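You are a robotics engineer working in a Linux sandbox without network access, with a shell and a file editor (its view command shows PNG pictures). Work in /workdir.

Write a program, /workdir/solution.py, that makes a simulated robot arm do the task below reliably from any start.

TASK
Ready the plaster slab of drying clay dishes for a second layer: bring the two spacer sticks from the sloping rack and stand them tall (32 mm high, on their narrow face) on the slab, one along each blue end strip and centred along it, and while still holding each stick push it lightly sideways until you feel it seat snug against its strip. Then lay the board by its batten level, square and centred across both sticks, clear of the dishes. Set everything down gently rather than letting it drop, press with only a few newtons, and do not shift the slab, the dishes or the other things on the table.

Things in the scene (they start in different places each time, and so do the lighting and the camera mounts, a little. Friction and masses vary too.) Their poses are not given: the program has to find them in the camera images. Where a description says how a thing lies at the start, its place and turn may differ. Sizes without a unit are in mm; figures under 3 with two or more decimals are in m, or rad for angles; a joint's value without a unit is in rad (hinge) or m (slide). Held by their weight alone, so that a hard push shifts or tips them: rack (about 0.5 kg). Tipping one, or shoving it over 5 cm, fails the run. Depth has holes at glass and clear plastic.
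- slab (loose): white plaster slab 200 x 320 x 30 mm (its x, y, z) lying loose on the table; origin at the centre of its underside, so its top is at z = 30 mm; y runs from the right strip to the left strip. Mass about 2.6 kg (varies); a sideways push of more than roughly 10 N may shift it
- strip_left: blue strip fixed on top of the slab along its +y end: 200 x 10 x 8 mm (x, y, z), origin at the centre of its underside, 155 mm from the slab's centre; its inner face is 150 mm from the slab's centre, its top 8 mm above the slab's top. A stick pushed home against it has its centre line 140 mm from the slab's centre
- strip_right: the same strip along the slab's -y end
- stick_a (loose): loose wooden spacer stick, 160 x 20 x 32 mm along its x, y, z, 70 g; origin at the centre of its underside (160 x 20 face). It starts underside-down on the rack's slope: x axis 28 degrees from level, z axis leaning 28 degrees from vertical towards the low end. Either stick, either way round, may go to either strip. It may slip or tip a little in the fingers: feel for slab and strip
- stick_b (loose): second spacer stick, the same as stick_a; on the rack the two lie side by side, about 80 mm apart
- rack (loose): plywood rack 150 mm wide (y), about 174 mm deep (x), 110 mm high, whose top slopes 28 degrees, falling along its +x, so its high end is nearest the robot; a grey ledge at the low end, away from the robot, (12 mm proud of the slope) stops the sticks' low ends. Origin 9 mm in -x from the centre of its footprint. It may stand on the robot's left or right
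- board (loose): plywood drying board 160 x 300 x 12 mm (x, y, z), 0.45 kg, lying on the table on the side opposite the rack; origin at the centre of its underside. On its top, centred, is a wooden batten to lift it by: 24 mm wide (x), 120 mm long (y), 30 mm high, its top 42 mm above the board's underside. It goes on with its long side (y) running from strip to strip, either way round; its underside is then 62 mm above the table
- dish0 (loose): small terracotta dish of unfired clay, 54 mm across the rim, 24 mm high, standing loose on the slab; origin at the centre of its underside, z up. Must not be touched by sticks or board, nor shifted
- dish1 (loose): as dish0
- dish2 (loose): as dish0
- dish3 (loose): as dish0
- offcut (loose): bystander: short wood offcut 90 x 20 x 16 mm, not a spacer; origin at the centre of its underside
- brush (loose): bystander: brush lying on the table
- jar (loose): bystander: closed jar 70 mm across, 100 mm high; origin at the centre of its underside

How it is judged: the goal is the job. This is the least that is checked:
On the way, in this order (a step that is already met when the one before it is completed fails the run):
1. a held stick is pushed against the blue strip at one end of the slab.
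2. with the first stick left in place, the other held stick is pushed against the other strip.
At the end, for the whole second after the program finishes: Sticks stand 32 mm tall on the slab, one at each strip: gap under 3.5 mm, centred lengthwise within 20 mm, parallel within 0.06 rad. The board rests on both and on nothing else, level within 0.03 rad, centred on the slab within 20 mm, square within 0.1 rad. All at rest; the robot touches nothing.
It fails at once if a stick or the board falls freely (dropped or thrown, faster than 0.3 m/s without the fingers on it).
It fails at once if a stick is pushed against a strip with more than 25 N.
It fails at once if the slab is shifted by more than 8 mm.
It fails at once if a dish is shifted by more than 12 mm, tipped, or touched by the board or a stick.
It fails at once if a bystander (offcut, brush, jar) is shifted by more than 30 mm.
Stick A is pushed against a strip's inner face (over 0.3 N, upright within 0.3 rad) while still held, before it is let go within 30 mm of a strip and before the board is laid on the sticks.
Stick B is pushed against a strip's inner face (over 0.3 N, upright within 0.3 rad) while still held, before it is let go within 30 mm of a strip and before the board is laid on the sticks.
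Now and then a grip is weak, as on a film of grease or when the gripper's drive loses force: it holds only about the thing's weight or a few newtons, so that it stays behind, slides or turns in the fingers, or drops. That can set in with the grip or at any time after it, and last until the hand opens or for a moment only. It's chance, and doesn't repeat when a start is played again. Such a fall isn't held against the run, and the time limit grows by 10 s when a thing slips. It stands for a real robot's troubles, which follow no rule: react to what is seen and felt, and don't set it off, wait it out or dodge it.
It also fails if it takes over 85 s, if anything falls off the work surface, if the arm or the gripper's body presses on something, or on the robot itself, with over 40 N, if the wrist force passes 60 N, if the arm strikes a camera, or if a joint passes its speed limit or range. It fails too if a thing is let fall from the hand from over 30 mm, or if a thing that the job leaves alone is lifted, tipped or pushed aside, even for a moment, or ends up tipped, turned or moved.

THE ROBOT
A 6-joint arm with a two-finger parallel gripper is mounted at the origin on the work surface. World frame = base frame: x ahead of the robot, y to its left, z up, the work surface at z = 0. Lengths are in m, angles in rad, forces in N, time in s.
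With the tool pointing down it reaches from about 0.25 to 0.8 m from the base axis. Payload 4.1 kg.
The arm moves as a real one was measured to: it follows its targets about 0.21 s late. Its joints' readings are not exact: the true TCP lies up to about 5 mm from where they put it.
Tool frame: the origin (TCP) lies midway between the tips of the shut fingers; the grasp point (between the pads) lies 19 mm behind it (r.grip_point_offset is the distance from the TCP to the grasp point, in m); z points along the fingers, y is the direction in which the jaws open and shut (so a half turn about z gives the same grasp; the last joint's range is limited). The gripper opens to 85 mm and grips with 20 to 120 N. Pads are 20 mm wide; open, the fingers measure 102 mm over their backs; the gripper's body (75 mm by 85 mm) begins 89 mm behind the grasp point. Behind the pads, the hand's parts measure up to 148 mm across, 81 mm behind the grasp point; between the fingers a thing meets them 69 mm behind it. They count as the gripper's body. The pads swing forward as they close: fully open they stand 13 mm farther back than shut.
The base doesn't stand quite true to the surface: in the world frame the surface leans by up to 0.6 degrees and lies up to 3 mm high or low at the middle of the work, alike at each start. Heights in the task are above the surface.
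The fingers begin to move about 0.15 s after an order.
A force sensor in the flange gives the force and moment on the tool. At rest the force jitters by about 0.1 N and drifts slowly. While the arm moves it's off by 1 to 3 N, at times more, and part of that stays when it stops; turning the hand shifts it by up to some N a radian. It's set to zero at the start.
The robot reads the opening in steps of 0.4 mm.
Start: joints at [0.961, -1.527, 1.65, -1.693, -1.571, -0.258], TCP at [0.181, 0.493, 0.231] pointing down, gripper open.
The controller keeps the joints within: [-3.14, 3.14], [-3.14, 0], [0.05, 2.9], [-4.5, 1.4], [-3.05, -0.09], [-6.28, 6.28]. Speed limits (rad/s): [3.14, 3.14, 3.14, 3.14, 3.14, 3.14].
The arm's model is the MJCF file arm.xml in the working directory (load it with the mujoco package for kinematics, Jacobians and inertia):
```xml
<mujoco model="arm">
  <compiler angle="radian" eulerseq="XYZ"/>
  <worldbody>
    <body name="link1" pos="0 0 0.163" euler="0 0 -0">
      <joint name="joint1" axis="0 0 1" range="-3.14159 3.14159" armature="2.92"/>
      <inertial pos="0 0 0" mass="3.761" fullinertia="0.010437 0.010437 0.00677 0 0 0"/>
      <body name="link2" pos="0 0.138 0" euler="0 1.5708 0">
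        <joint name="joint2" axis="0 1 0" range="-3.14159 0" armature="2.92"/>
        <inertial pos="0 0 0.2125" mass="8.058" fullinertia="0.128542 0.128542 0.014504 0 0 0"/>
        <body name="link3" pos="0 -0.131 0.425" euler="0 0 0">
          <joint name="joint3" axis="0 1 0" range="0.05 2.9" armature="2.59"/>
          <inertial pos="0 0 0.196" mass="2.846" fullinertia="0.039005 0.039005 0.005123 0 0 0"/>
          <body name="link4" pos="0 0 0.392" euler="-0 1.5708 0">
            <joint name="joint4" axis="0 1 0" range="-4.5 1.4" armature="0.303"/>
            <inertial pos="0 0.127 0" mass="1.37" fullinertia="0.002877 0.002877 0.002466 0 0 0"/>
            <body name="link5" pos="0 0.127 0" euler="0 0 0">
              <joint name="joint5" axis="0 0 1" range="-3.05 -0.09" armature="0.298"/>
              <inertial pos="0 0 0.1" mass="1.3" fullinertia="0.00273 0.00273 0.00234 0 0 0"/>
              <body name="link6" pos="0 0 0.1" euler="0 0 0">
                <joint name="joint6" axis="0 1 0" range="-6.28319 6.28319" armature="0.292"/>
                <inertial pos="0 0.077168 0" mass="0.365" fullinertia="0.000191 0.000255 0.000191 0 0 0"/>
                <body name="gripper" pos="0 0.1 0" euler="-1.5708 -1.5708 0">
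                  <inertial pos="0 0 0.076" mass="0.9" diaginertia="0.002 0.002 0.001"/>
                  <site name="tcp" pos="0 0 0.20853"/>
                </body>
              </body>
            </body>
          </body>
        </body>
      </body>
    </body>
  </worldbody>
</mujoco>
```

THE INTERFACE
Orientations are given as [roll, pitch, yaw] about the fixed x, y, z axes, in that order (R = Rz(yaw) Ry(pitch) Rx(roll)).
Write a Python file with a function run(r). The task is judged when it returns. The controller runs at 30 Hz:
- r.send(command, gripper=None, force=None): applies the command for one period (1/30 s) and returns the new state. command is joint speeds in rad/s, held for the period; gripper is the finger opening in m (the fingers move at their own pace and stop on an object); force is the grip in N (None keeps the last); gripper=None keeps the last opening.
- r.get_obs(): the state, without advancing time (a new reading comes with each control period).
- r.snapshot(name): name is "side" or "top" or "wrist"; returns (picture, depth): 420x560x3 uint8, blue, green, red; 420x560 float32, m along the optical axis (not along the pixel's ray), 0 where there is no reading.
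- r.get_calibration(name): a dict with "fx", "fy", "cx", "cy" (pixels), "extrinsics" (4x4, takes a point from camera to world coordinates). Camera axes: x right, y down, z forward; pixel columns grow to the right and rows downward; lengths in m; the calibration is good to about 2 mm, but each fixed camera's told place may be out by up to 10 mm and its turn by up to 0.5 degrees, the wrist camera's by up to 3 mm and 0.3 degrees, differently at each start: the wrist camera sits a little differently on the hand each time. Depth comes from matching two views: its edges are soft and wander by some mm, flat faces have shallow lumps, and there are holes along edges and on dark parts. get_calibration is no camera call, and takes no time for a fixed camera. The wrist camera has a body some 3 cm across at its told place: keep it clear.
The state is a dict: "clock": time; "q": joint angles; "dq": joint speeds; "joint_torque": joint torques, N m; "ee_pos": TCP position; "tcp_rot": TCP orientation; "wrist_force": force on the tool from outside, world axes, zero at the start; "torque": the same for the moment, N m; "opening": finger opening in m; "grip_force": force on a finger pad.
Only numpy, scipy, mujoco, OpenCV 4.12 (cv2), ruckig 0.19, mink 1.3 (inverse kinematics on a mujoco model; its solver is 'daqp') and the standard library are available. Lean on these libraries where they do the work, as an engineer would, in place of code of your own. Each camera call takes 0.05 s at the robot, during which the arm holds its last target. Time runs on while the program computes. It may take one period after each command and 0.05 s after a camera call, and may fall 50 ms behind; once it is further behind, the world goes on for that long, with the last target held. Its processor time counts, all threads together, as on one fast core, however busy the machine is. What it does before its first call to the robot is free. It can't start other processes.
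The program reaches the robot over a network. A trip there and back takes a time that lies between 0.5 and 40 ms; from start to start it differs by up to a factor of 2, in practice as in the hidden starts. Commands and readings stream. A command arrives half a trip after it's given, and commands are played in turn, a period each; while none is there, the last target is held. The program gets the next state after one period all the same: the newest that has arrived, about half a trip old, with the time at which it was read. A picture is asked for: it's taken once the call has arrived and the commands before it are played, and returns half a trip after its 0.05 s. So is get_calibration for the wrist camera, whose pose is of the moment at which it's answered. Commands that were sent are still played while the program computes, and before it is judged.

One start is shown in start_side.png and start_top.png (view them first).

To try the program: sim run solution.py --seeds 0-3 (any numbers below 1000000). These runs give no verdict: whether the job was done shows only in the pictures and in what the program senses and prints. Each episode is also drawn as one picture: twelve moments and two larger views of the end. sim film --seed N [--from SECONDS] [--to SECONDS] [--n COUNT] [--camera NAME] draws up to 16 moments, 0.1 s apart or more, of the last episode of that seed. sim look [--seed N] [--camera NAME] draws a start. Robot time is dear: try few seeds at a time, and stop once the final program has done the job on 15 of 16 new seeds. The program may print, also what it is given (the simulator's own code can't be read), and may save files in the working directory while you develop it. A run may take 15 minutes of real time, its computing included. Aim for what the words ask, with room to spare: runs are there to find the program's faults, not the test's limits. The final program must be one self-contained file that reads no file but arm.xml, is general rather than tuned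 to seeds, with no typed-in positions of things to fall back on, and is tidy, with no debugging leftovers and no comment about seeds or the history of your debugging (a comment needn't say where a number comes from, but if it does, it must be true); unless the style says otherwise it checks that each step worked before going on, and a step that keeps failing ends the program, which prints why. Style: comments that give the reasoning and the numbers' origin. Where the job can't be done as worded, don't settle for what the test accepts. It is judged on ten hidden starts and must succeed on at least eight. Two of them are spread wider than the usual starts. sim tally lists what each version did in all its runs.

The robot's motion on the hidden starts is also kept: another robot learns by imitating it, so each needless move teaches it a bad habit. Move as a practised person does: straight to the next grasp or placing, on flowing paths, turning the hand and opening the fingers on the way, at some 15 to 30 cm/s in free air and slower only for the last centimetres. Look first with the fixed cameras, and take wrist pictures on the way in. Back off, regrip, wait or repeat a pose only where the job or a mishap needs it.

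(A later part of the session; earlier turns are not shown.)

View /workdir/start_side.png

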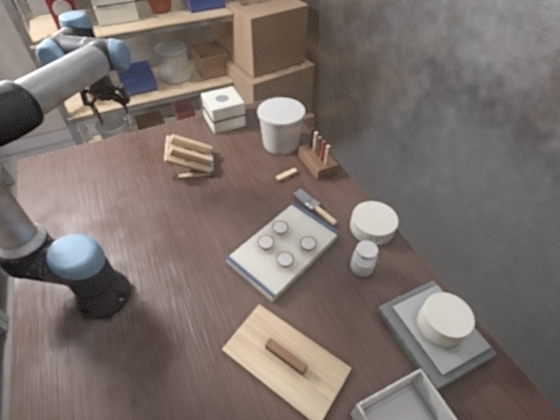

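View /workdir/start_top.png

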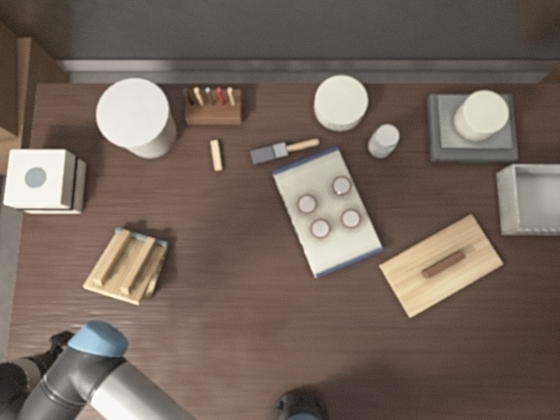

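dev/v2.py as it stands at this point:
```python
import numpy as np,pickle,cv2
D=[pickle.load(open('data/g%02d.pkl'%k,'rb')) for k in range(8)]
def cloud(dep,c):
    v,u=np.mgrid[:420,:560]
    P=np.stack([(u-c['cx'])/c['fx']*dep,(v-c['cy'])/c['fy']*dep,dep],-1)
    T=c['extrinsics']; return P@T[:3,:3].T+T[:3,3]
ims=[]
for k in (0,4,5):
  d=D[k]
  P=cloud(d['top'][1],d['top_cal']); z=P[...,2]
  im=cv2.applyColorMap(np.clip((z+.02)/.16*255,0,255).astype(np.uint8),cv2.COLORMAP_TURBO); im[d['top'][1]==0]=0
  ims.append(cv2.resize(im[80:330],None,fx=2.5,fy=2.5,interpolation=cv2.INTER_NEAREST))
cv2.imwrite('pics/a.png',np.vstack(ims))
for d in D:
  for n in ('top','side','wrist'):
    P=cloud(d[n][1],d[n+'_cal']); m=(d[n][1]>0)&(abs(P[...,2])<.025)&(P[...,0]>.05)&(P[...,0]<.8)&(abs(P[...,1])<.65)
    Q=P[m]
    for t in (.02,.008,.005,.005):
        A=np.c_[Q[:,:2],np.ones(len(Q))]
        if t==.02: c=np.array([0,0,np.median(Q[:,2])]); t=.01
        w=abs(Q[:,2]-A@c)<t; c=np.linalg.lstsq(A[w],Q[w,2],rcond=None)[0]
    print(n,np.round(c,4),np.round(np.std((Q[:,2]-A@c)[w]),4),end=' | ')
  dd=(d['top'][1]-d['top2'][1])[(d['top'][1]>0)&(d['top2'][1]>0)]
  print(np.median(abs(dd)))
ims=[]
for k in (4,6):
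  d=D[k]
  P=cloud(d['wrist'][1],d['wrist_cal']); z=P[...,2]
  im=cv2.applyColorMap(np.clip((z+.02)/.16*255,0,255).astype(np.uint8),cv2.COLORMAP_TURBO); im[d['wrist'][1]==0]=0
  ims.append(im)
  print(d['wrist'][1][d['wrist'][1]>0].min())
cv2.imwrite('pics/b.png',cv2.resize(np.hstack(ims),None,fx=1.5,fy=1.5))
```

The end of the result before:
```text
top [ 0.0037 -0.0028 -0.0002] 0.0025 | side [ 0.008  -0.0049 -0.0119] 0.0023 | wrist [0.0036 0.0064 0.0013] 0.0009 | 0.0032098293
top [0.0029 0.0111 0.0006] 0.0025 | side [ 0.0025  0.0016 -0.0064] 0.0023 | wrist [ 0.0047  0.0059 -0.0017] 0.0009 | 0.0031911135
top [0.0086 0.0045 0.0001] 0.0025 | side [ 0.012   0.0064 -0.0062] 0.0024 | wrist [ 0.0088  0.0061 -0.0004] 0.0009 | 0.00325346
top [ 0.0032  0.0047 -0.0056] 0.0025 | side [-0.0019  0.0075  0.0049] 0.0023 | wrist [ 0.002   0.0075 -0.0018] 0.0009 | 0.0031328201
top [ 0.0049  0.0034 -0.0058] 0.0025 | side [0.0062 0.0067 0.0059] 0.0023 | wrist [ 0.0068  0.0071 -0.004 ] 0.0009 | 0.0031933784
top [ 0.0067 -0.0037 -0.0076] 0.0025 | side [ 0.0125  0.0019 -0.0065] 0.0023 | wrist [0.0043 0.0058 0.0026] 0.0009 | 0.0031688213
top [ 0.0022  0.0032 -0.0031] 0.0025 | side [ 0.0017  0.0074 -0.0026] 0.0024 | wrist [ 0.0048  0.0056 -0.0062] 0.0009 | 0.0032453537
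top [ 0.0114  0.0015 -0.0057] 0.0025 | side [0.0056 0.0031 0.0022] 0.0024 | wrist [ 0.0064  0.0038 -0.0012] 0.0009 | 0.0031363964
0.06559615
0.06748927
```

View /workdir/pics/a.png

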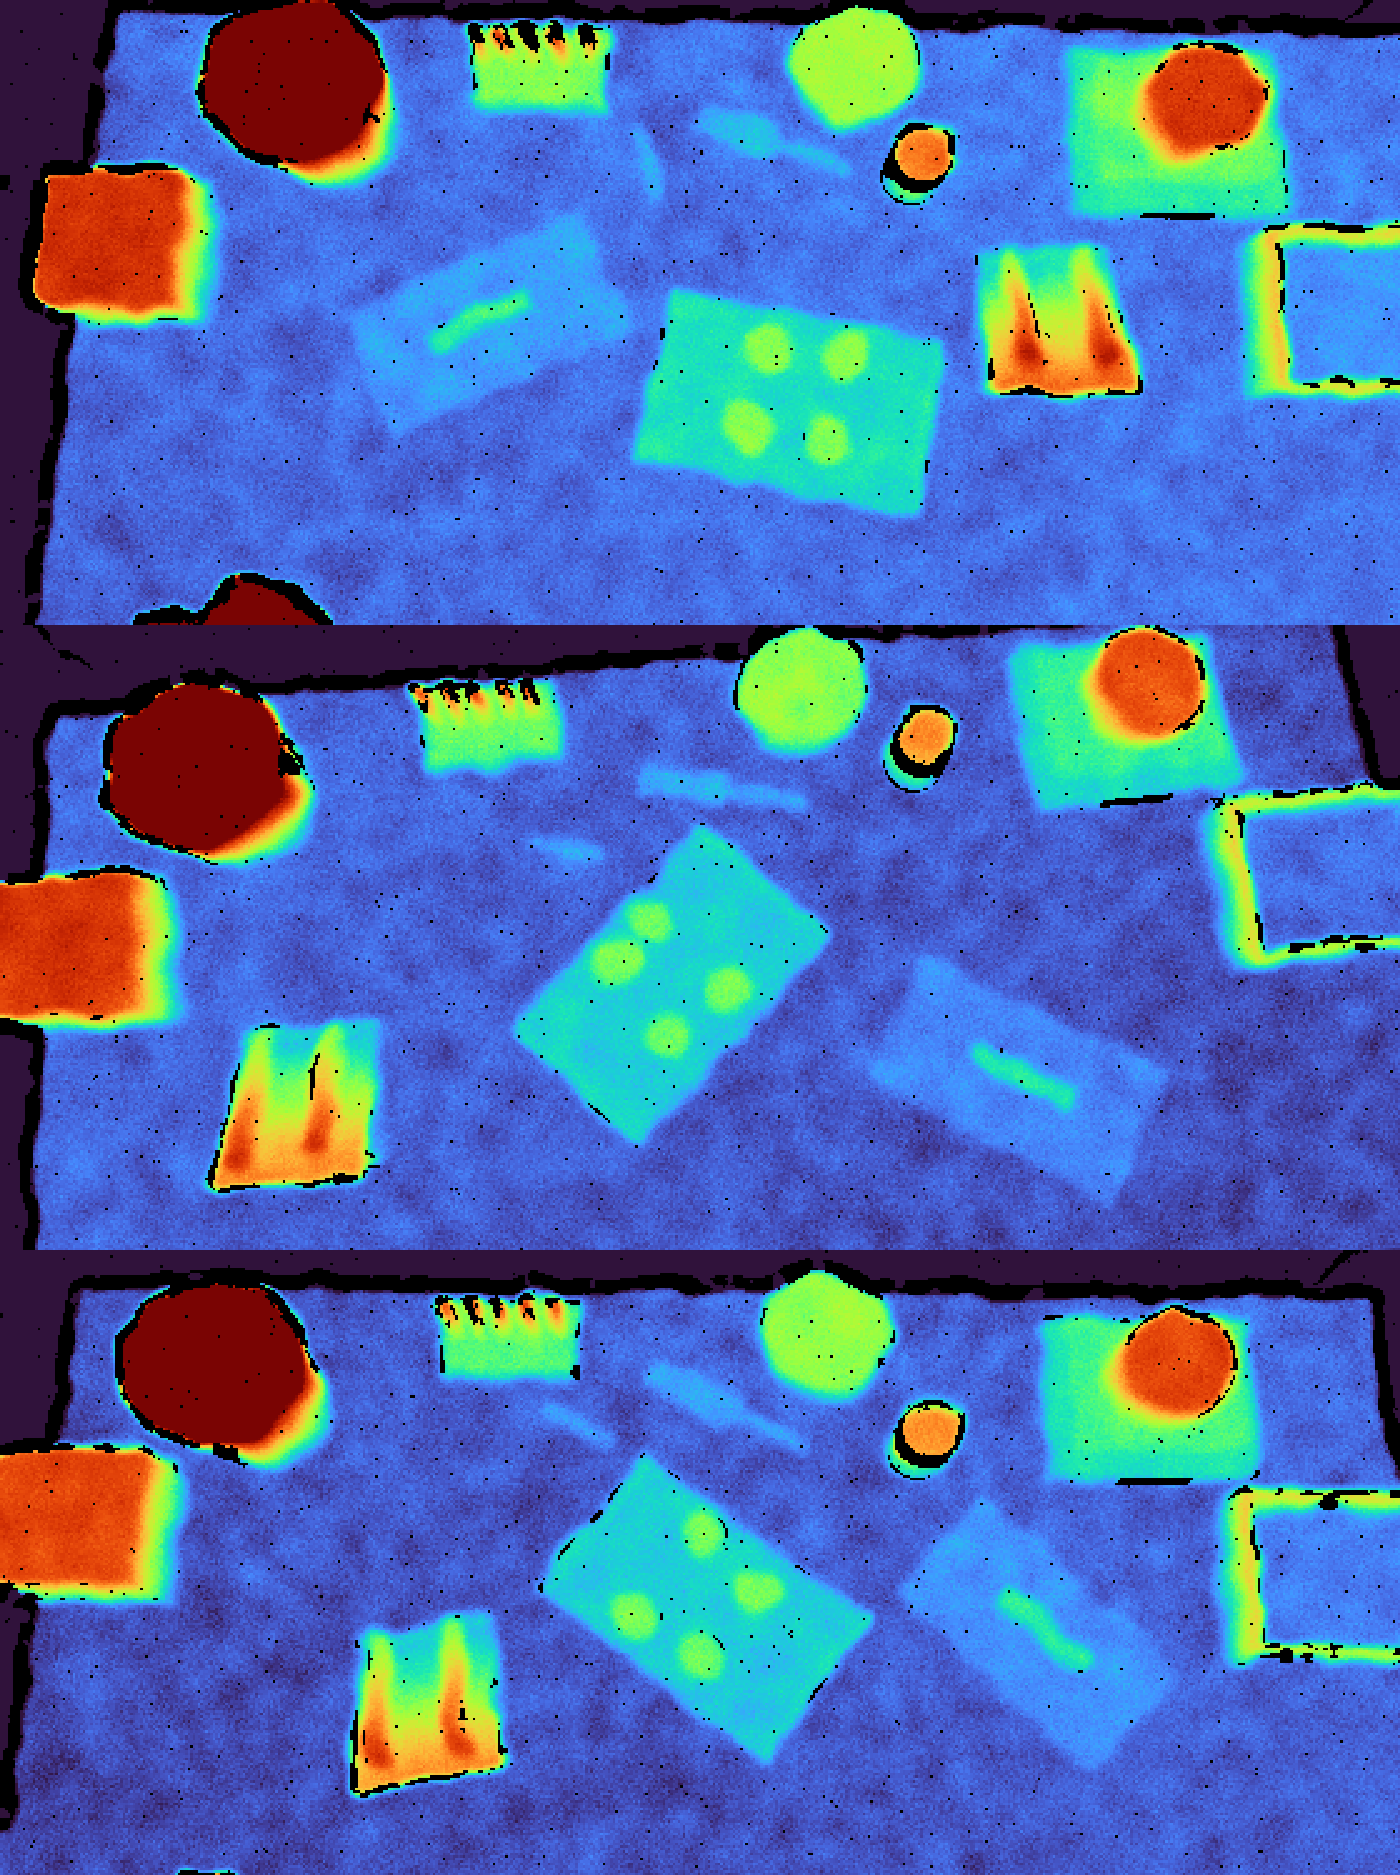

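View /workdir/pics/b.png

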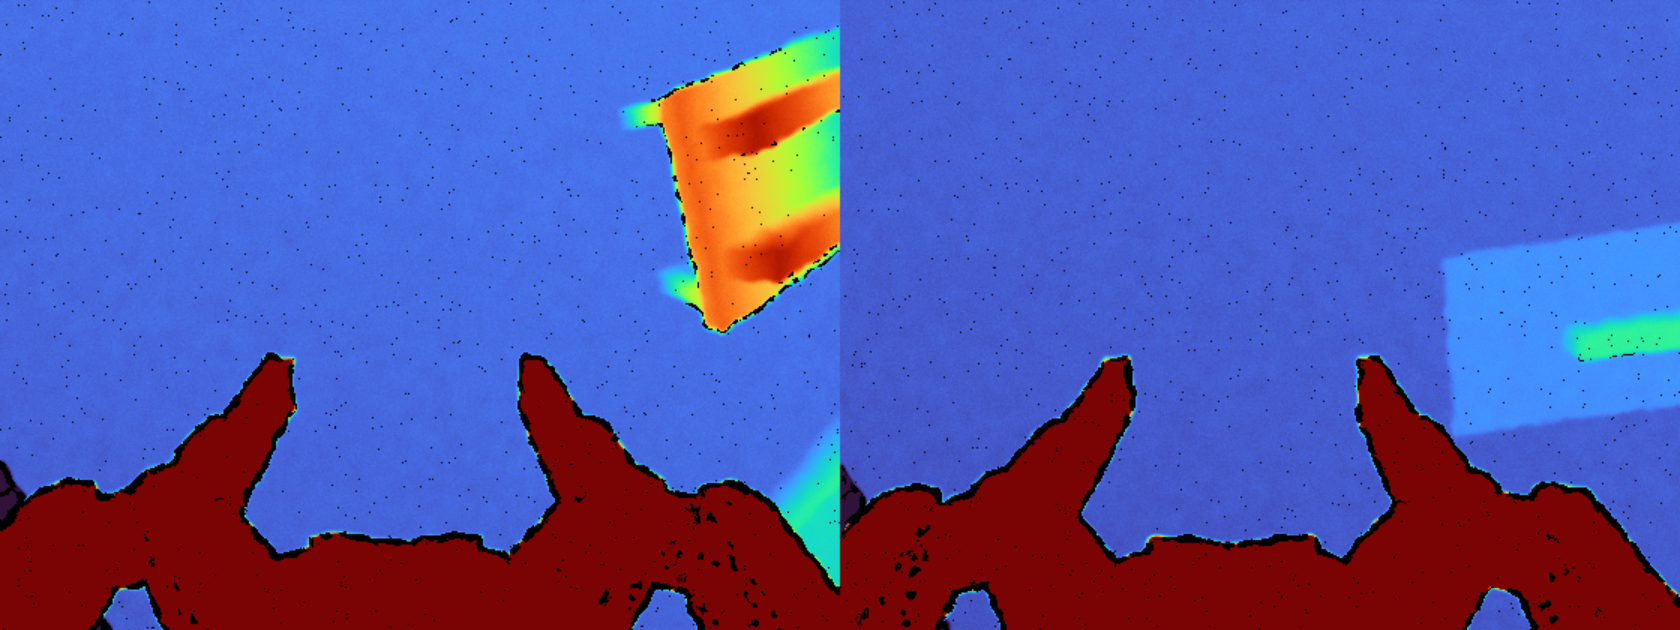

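```bash
cd /workdir; cat > dev/ident.py <<'E'
import numpy as np, pickle, mujoco, time
from scipy.spatial.transform import Rotation as Ro
m=mujoco.MjModel.from_xml_path('arm.xml'); d=mujoco.MjData(m)
def fk(q):
    d.qpos[:]=q; mujoco.mj_kinematics(m,d); mujoco.mj_comPos(m,d)
    return d.site_xpos[0].copy(), d.site_xmat[0].reshape(3,3).copy()
def ik(q,p,R):
    for _ in range(3):
        p0,R0=fk(q); J=np.zeros((6,6)); mujoco.mj_jacSite(m,d,J[:3],J[3:],0)
        q=q+np.linalg.solve(J,np.r_[p-p0,Ro.from_matrix(R@R0.T).as_rotvec()])
    return q
def run(r):
    o=r.get_obs(); S=dict(q=o['q'].copy()); L=[]; pics=[]
    p,R=fk(S['q']); S['p']=p
    def step(p,tag,**k):
        q=ik(S['q'],p,R); o=r.send((q-S['q'])*30,**k); S['q']=q; S['p']=p
        L.append(dict(o,qc=q,pc=p,tag=tag)); return o
    def snap():
        a=r.get_obs(); im=r.snapshot('wrist'); b=r.get_obs(); pics.append((a,im,b,len(L)))
    def move(p1,T,tag,snaps=(),**k):
        p0=S['p']; n=int(T*30)
        for i in range(1,n+1):
            s=i/n; s=s**3*(10-15*s+6*s*s); step(p0+(p1-p0)*s,tag,**k)
            if i in snaps: snap()
    cal=r.get_calibration('wrist'); o0=r.get_obs()
    move(np.array([.42,.35,.23]),1.6,'m1',gripper=0.0)
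    move(S['p'],.7,'h'); snap()
    move(np.array([.42,.35,.10]),1.4,'m2',snaps=(14,21,28))
    move(S['p'],.7,'h'); snap()
    move(np.array([.30,.25,.10]),1.4,'m3',snaps=(10,17,24))
    move(S['p'],.7,'h'); snap()
    step(S['p']+[0,0,-.002],'step'); move(S['p'],.7,'step')
    move(np.array([.30,.25,.012]),1.0,'m4')
    for i in range(15): o=step(S['p']+[0,0,-.004/30],'creep')
    f0=o['wrist_force'][2]
    for i in range(200):
        o=step(S['p']+[0,0,-.004/30],'creep')
        if o['wrist_force'][2]-f0>5: break
    move(S['p'],.7,'hold')
    for i in range(30): o=step(S['p']+[0,0,.002/30],'back')
    move(S['p']+[0,0,.03],.6,'up',gripper=.085); move(S['p'],.7,'h')
    pickle.dump((L,pics,cal,o0),open('/workdir/data/ident.pkl','wb'))
E
sim run dev/ident.py --seeds 3
cat > dev/plot.py <<'E'
import numpy as np,cv2
COL=[(0,0,220),(0,150,0),(220,0,0),(0,140,200),(160,0,160),(0,0,0)]
def plot(t,panels,fn,W=1600,H=230,marks=()):
    out=[]
    for name,Y in panels:
        Y=np.asarray(Y,float).reshape(len(t),-1); im=np.full((H,W,3),255,np.uint8)
        lo,hi=np.nanmin(Y),np.nanmax(Y); hi+=1e-9
        X=(60+(t-t[0])/(t[-1]-t[0])*(W-70)).astype(int)
        for v in np.linspace(lo,hi,5):
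            y=int(H-15-(v-lo)/(hi-lo)*(H-30)); cv2.line(im,(60,y),(W,y),(225,)*3); cv2.putText(im,'%.3g'%v,(0,y+4),0,.4,(0,0,0))
        st=max(1,int((t[-1]-t[0])/25)) if t[-1]-t[0]>6 else .5
        for s in np.arange(np.ceil(t[0]),t[-1],st):
            x=int(60+(s-t[0])/(t[-1]-t[0])*(W-70)); cv2.line(im,(x,0),(x,H),(225,)*3); cv2.putText(im,'%g'%s,(x,H-2),0,.4,(0,0,0))
        for k in range(Y.shape[1]):
            cv2.polylines(im,[np.c_[X,(H-15-(Y[:,k]-lo)/(hi-lo)*(H-30)).astype(int)]],False,COL[k%6],1,cv2.LINE_AA)
        cv2.putText(im,name,(70,14),0,.5,(0,0,0)); out.append(im)
    cv2.imwrite(fn,np.vstack(out))
E
cat > dev/id2.py <<'E'
import numpy as np,pickle,sys; sys.path.insert(0,'dev')
from plot import plot
L,pics,cal,o0=pickle.load(open('data/ident.pkl','rb'))
g=lambda k:np.array([l[k] for l in L]); t=g('clock')
plot(t,[('v',np.gradient(g('ee_pos'),t,axis=0)),('err mm',(g('pc')-g('ee_pos'))*1e3),('F',g('wrist_force')),('M',g('torque')),('open',g('opening')),('gf',g('grip_force'))],'pics/a.png')
np.set_printoptions(precision=3,suppress=True,linewidth=150)
for i,l in enumerate(L):
    if l['tag']=='step' or (l['tag'] in('creep',) and L[min(i+14,len(L)-1)]['tag']!='creep') or l['tag'] in('hold','back'): print(l['tag'],'%.3f'%l['clock'],l['pc'][2]*1e3//.01/100,l['ee_pos']*1e3,l['wrist_force'])
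for a,im,b,n in pics: print(a['clock'],b['clock'],L[n]['clock'],L[n+1]['clock'])
E
python dev/id2.py
```

View /workdir/pics/a.png

```text
seed 3: ran (16.02 s)
  peaks (forces smoothed over 0.04 s; joint_speed as a share of its limit): {'wrist_N': 43.91, 'joint_speed': 0.19}
seed 3 drawn, picture: /workdir/pics/film_9_3.png
1 run
step 7.225 97.99 [300.004 250.001 100.01 ] [ 0.055  0.356 -0.13 ]
step 7.258 97.99 [300.008 250.002 100.006] [ 0.02   0.116 -0.311]
step 7.292 97.99 [300.026 250.012  99.964] [-0.334 -0.022 -0.136]
step 7.325 97.99 [300.041 250.013  99.748] [-0.028 -0.049 -0.156]
step 7.358 97.99 [300.035 250.007  99.448] [-0.324  0.054 -0.603]
step 7.392 97.99 [300.013 250.003  99.149] [-0.388 -0.025 -0.424]
step 7.425 97.99 [300.002 249.996  98.889] [-0.344  0.183 -0.43 ]
step 7.458 97.99 [299.993 249.992  98.677] [-0.614 -0.012 -0.584]
step 7.492 97.99 [299.997 249.998  98.514] [-0.307 -0.296 -0.539]
step 7.525 97.99 [299.992 249.992  98.387] [-0.139 -0.229 -0.74 ]
step 7.558 97.99 [299.992 249.996  98.288] [-0.144 -0.206 -0.624]
step 7.592 97.99 [300.    249.99   98.218] [-0.239 -0.424 -0.539]
step 7.625 97.99 [300.    249.99   98.165] [-0.042 -0.295 -0.655]
step 7.658 97.99 [299.998 249.998  98.123] [-0.137 -0.289 -0.454]
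step 7.692 97.99 [299.995 249.997  98.088] [-0.266 -0.24  -0.54 ]
step 7.725 97.99 [300.003 249.996  98.072] [-0.189 -0.317 -0.379]
step 7.758 97.99 [299.998 249.998  98.051] [-0.148 -0.222 -0.335]
step 7.792 97.99 [300.007 249.997  98.046] [-0.125 -0.167 -0.557]
step 7.825 97.99 [300.001 249.999  98.033] [-0.168 -0.191 -0.36 ]
step 7.858 97.99 [299.997 249.998  98.021] [-0.191 -0.143 -0.385]
step 7.892 97.99 [300.005 249.997  98.023] [-0.18  -0.048 -0.575]
step 7.925 97.99 [300.008 249.998  98.024] [-0.139 -0.408 -0.418]
creep 11.258 2.66 [300.007 249.997   3.593] [-0.244 -0.321 -0.425]
creep 11.292 2.53 [300.008 250.002   3.464] [-0.476 -0.227 -0.502]
creep 11.325 2.4 [300.005 250.001   3.327] [-0.359 -0.435 -0.826]
creep 11.358 2.26 [300.006 249.997   3.193] [-0.357 -0.208 -0.468]
creep 11.392 2.13 [300.007 250.001   3.06 ] [-0.348 -0.478 -0.429]
creep 11.425 2.0 [300.005 249.996   2.926] [-0.402 -0.293 -0.659]
creep 11.458 1.86 [300.008 249.997   2.793] [-0.504 -0.379 -0.746]
creep 11.492 1.73 [300.005 249.996   2.657] [-0.622 -0.355 -0.71 ]
creep 11.525 1.6 [300.006 249.997   2.524] [-0.403 -0.178 -0.784]
creep 11.558 1.46 [300.007 249.997   2.391] [-0.464 -0.218 -0.823]
creep 11.592 1.33 [300.009 249.998   2.258] [-0.584 -0.258 -0.746]
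creep 11.625 1.2 [300.01  249.998   2.132] [-0.509  0.027 -0.792]
creep 11.658 1.06 [300.031 250.002   2.012] [-1.531 -1.048  3.818]
creep 11.692 0.93 [300.09  249.996   1.959] [-4.223 -2.23   9.775]
hold 11.725 0.93 [300.132 249.989   1.921] [-6.409 -3.542 15.285]
hold 11.758 0.93 [300.162 249.99    1.882] [-8.651 -4.686 20.163]
hold 11.792 0.93 [300.191 249.99    1.856] [-10.711  -5.762  25.17 ]
hold 11.825 0.93 [300.213 249.992   1.832] [-12.24   -6.508  28.658]
hold 11.858 0.93 [300.225 249.999   1.815] [-13.375  -7.148  31.246]
hold 11.892 0.93 [300.239 249.997   1.804] [-14.292  -7.471  33.378]
hold 11.925 0.93 [300.257 250.001   1.804] [-14.904  -7.818  34.904]
hold 11.958 0.93 [300.26  250.003   1.795] [-15.447  -7.943  35.939]
hold 11.992 0.93 [300.258 249.999   1.785] [-15.726  -8.265  36.854]
hold 12.025 0.93 [300.272 250.      1.783] [-16.239  -8.481  37.465]
hold 12.058 0.93 [300.271 250.001   1.779] [-16.309  -8.554  38.067]
hold 12.092 0.93 [300.273 249.997   1.777] [-16.401  -8.599  38.257]
hold 12.125 0.93 [300.28  250.      1.779] [-16.707  -8.665  38.422]
hold 12.158 0.93 [300.277 250.004   1.777] [-16.687  -8.775  38.476]
hold 12.192 0.93 [300.285 250.003   1.779] [-16.621  -8.716  38.856]
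hold 12.225 0.93 [300.277 250.      1.778] [-16.783  -8.667  38.877]
hold 12.258 0.93 [300.28  250.001   1.779] [-16.532  -8.743  39.074]
hold 12.292 0.93 [300.277 250.004   1.775] [-16.687  -8.705  38.848]
hold 12.325 0.93 [300.286 250.003   1.777] [-16.65   -8.854  38.874]
hold 12.358 0.93 [300.282 250.002   1.776] [-16.559  -8.774  39.107]
hold 12.392 0.93 [300.287 250.003   1.782] [-16.778  -8.748  39.035]
back 12.425 1.0 [300.286 250.003   1.777] [-16.8    -9.042  39.128]
back 12.458 1.06 [300.286 250.003   1.777] [-16.803  -8.964  39.089]
back 12.492 1.13 [300.284 250.002   1.78 ] [-16.571  -8.763  38.876]
back 12.525 1.2 [300.285 250.003   1.787] [-16.641  -8.64   38.158]
back 12.558 1.26 [300.274 250.003   1.791] [-15.997  -8.444  37.087]
back 12.592 1.33 [300.27  250.004   1.801] [-15.474  -7.938  35.145]
back 12.625 1.4 [300.26  250.005   1.814] [-14.746  -8.013  33.575]
back 12.658 1.46 [300.248 250.004   1.826] [-13.787  -7.347  31.521]
back 12.692 1.53 [300.237 250.003   1.841] [-13.05   -6.789  29.529]
back 12.725 1.6 [300.22  249.995   1.846] [-12.038  -6.475  27.23 ]
back 12.758 1.66 [300.206 250.002   1.861] [-11.321  -5.942  24.94 ]
back 12.792 1.73 [300.196 249.993   1.877] [-10.151  -5.529  22.827]
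back 12.825 1.8 [300.187 249.997   1.891] [-9.118 -5.028 20.276]
back 12.858 1.86 [300.172 249.999   1.908] [-8.195 -4.458 17.741]
back 12.892 1.93 [300.154 249.995   1.919] [-7.27  -4.066 15.36 ]
back 12.925 2.0 [300.142 249.997   1.939] [-6.329 -3.499 12.981]
back 12.958 2.06 [300.118 250.      1.953] [-5.305 -2.895 10.916]
back 12.992 2.13 [300.107 249.999   1.974] [-4.458 -2.317  8.515]
back 13.025 2.2 [300.085 249.998   1.988] [-3.391 -1.882  6.44 ]
back 13.058 2.26 [300.08  249.999   2.016] [-2.821 -1.432  4.201]
back 13.092 2.33 [300.06  250.003   2.033] [-1.986 -0.903  2.454]
back 13.125 2.4 [300.046 250.006   2.061] [-1.424 -0.705  0.803]
back 13.158 2.46 [300.026 249.997   2.081] [-0.892 -0.219 -0.563]
back 13.192 2.53 [300.015 250.001   2.122] [-0.584 -0.204 -1.042]
back 13.225 2.6 [300.012 250.004   2.172] [-0.573 -0.088 -0.809]
back 13.258 2.66 [300.007 250.001   2.227] [-0.722 -0.33  -1.247]
back 13.292 2.73 [300.007 250.001   2.292] [-0.672 -0.257 -1.039]
back 13.325 2.8 [300.003 249.996   2.352] [-0.645  0.115 -0.911]
back 13.358 2.86 [300.004 249.996   2.416] [-0.457 -0.074 -0.973]
back 13.392 2.93 [299.999 249.998   2.48 ] [-0.452 -0.106 -1.389]
2.3167 2.3917 2.425 2.4583
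2.8583 2.9333 2.9667 3.0
3.1667 3.2417 3.275 3.3083
3.475 3.55 3.5833 3.6167
4.7167 4.7917 4.825 4.8583
5.125 5.2 5.2333 5.2667
5.4333 5.5083 5.5417 5.575
5.7417 5.8167 5.85 5.8833
7.1167 7.1917 7.225 7.2583
```

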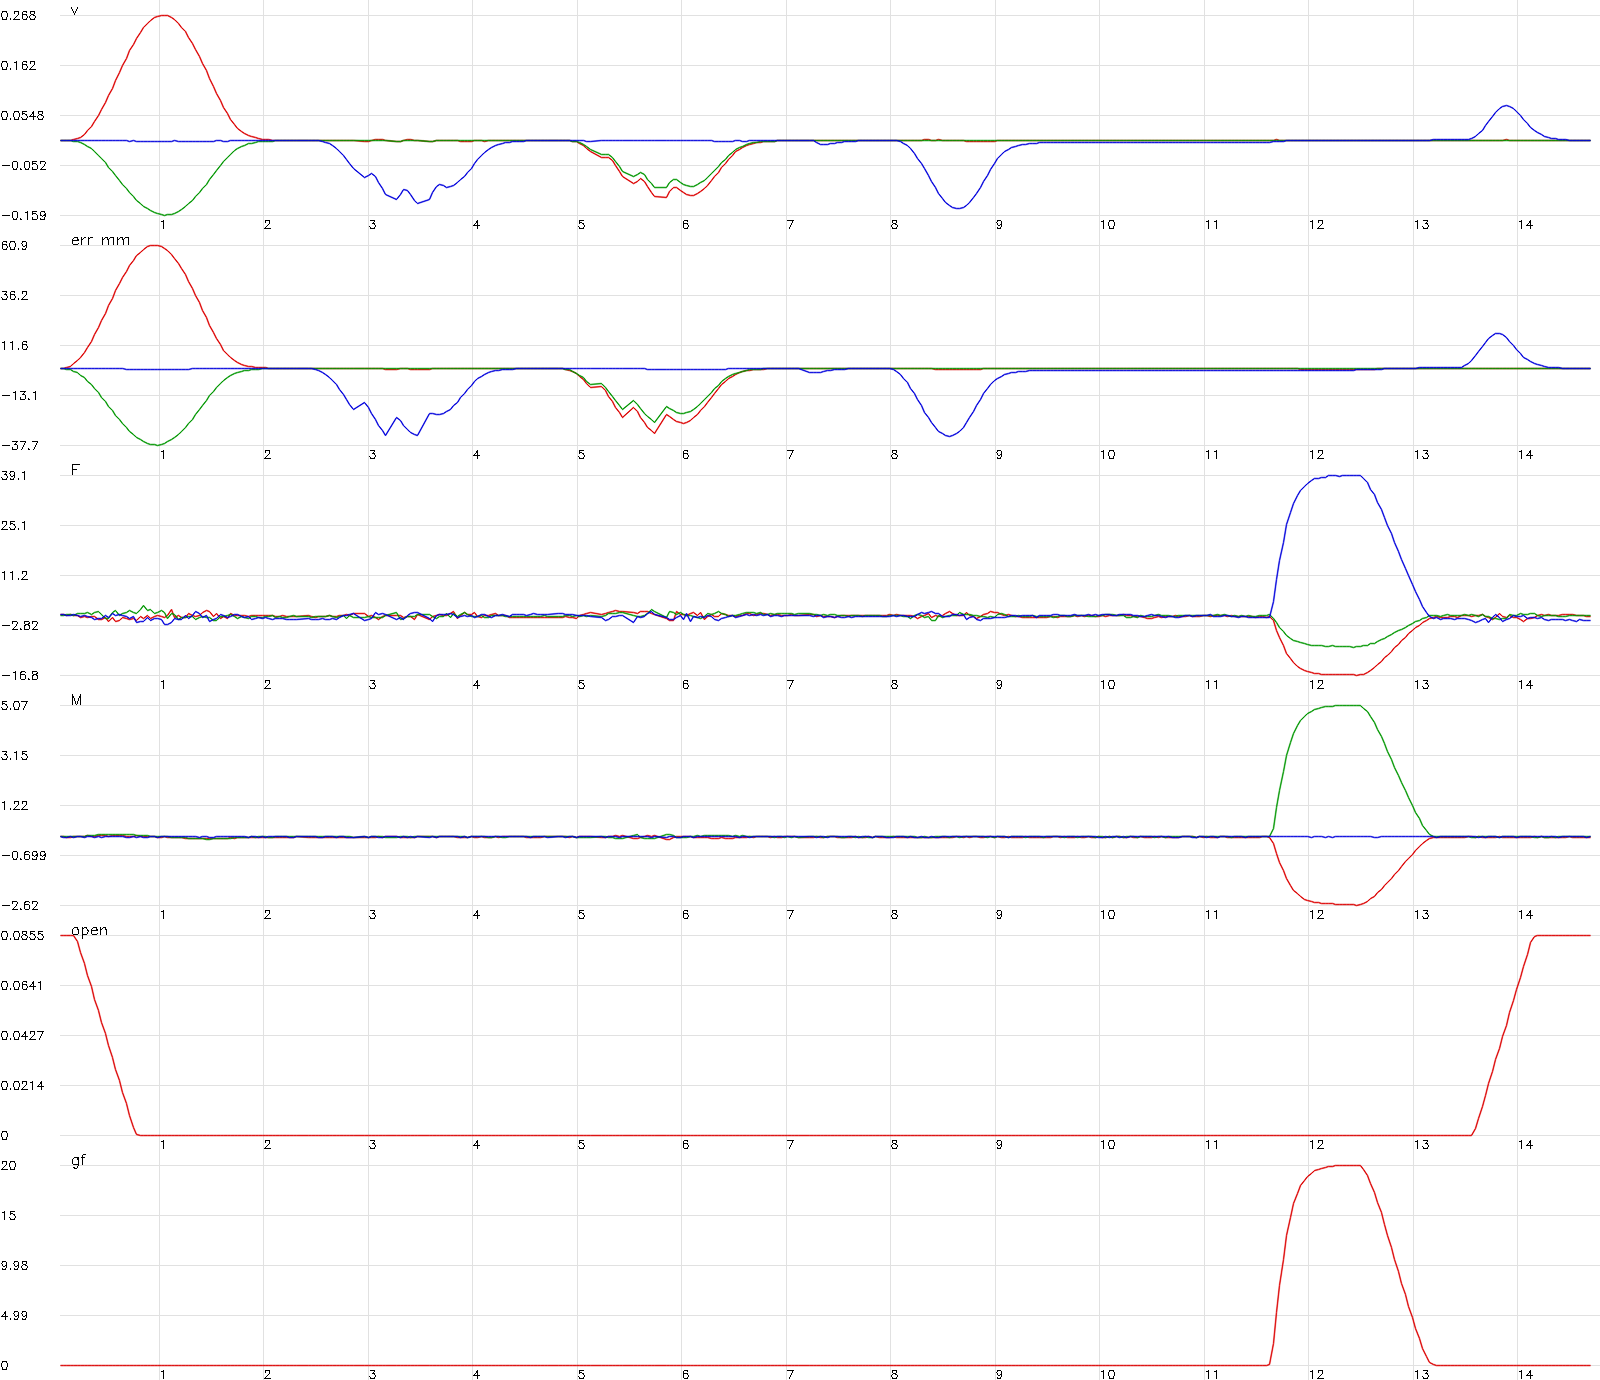

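```bash
cd /workdir; cat > dev/id3.py <<'E'
import numpy as np,pickle,sys,cv2; sys.path.insert(0,'dev')
from scipy.spatial.transform import Rotation as Ro
np.set_printoptions(precision=4,suppress=True,linewidth=150)
L,pics,cal,o0=pickle.load(open('data/ident.pkl','rb'))
def T(o):
    M=np.eye(4); M[:3,:3]=Ro.from_euler('xyz',o['tcp_rot']).as_matrix(); M[:3,3]=o['ee_pos']; return M
X=np.linalg.inv(T(o0))@cal['extrinsics']; print(X)
def cloud(dep,c,T):
    v,u=np.mgrid[:420,:560]
    P=np.stack([(u-c['cx'])/c['fx']*dep,(v-c['cy'])/c['fy']*dep,dep],-1)
    return P@T[:3,:3].T+T[:3,3]
ims=[]
for a,im,b,n in pics:
    P=cloud(im[1],cal,T(a)@X); m=(im[1]>0)&(np.hypot(P[...,0]-.36,P[...,1]-.33)<.07)&(P[...,2]<.03)
    print('%.4f %.4f'%(a['clock'],b['clock']),a['ee_pos'],b['ee_pos']-a['ee_pos'],np.median(P[m][:,2]), a['dq'][1],b['dq'][1])
    ims.append(im[0])
cv2.imwrite('pics/a.png',np.vstack([np.hstack(ims[i:i+3]) for i in (0,3,6)]))
D=pickle.load(open('data/g00.pkl','rb')); P=cloud(D['top'][1],D['top_cal'],D['top_cal']['extrinsics'])
for n,(u,v) in dict(bucket=(115,115),box=(40,160),tools=(215,95),disc=(340,105),wheel=(480,120),tray=(500,200),jar=(368,142)).items(): print(n,P[v,u])
E
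python dev/id3.py
```

View /workdir/pics/a.png

```text
[[-0.0002 -0.9639 -0.2663  0.0815]
 [ 1.      0.0002 -0.0012  0.0061]
 [ 0.0012 -0.2663  0.9639 -0.1881]
 [ 0.      0.      0.      1.    ]]
2.3167 2.3917 [0.42 0.35 0.23] [ 0. -0. -0.] 0.005372307141290611 -0.000271077829386591 0.00208819746054023
2.8583 2.9333 [0.4201 0.3501 0.223 ] [ 0.0001  0.     -0.0055] 0.006840571649467109 0.01961915420007659 0.03131600201202552
3.1667 3.2417 [0.4203 0.3501 0.1978] [ 0.0001  0.     -0.0097] 0.008195147796902058 0.056698229370986473 0.07729520757860099
3.4750 3.5500 [0.4203 0.3502 0.1602] [ 0.      0.     -0.0105] 0.00836395084052477 0.0954229708412463 0.10939486452366268
4.7167 4.7917 [0.42 0.35 0.1 ] [-0. -0. -0.] 0.004788758416079147 -0.0011570403409303478 0.00010919845308328315
5.1250 5.2000 [0.4185 0.3487 0.0999] [-0.0022 -0.0019  0.    ] 0.004717644311509617 -0.06347619521479772 -0.1149152107825407
5.4333 5.5083 [0.4053 0.3377 0.1001] [-0.0068 -0.0058  0.0001] 0.004699393226892945 -0.23662868696661643 -0.3121496179006392
5.7417 5.8167 [0.3762 0.3132 0.1003] [-0.0098 -0.0082  0.0001] 0.004716776618658547 -0.37758187714763225 -0.43656351681141725
7.1167 7.1917 [0.3  0.25 0.1 ] [-0. -0. -0.] 0.0049344126008923905 0.0009552866969497575 -0.0014895103424085129
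bucket [0.7789 0.4909 0.1655]
box [0.6648 0.7042 0.1161]
tools [0.8909 0.2453 0.06  ]
disc [ 0.867  -0.1224  0.0599]
wheel [ 0.8042 -0.4997  0.1192]
tray [ 0.5964 -0.5764  0.0437]
jar [ 0.7408 -0.1942  0.1002]
```

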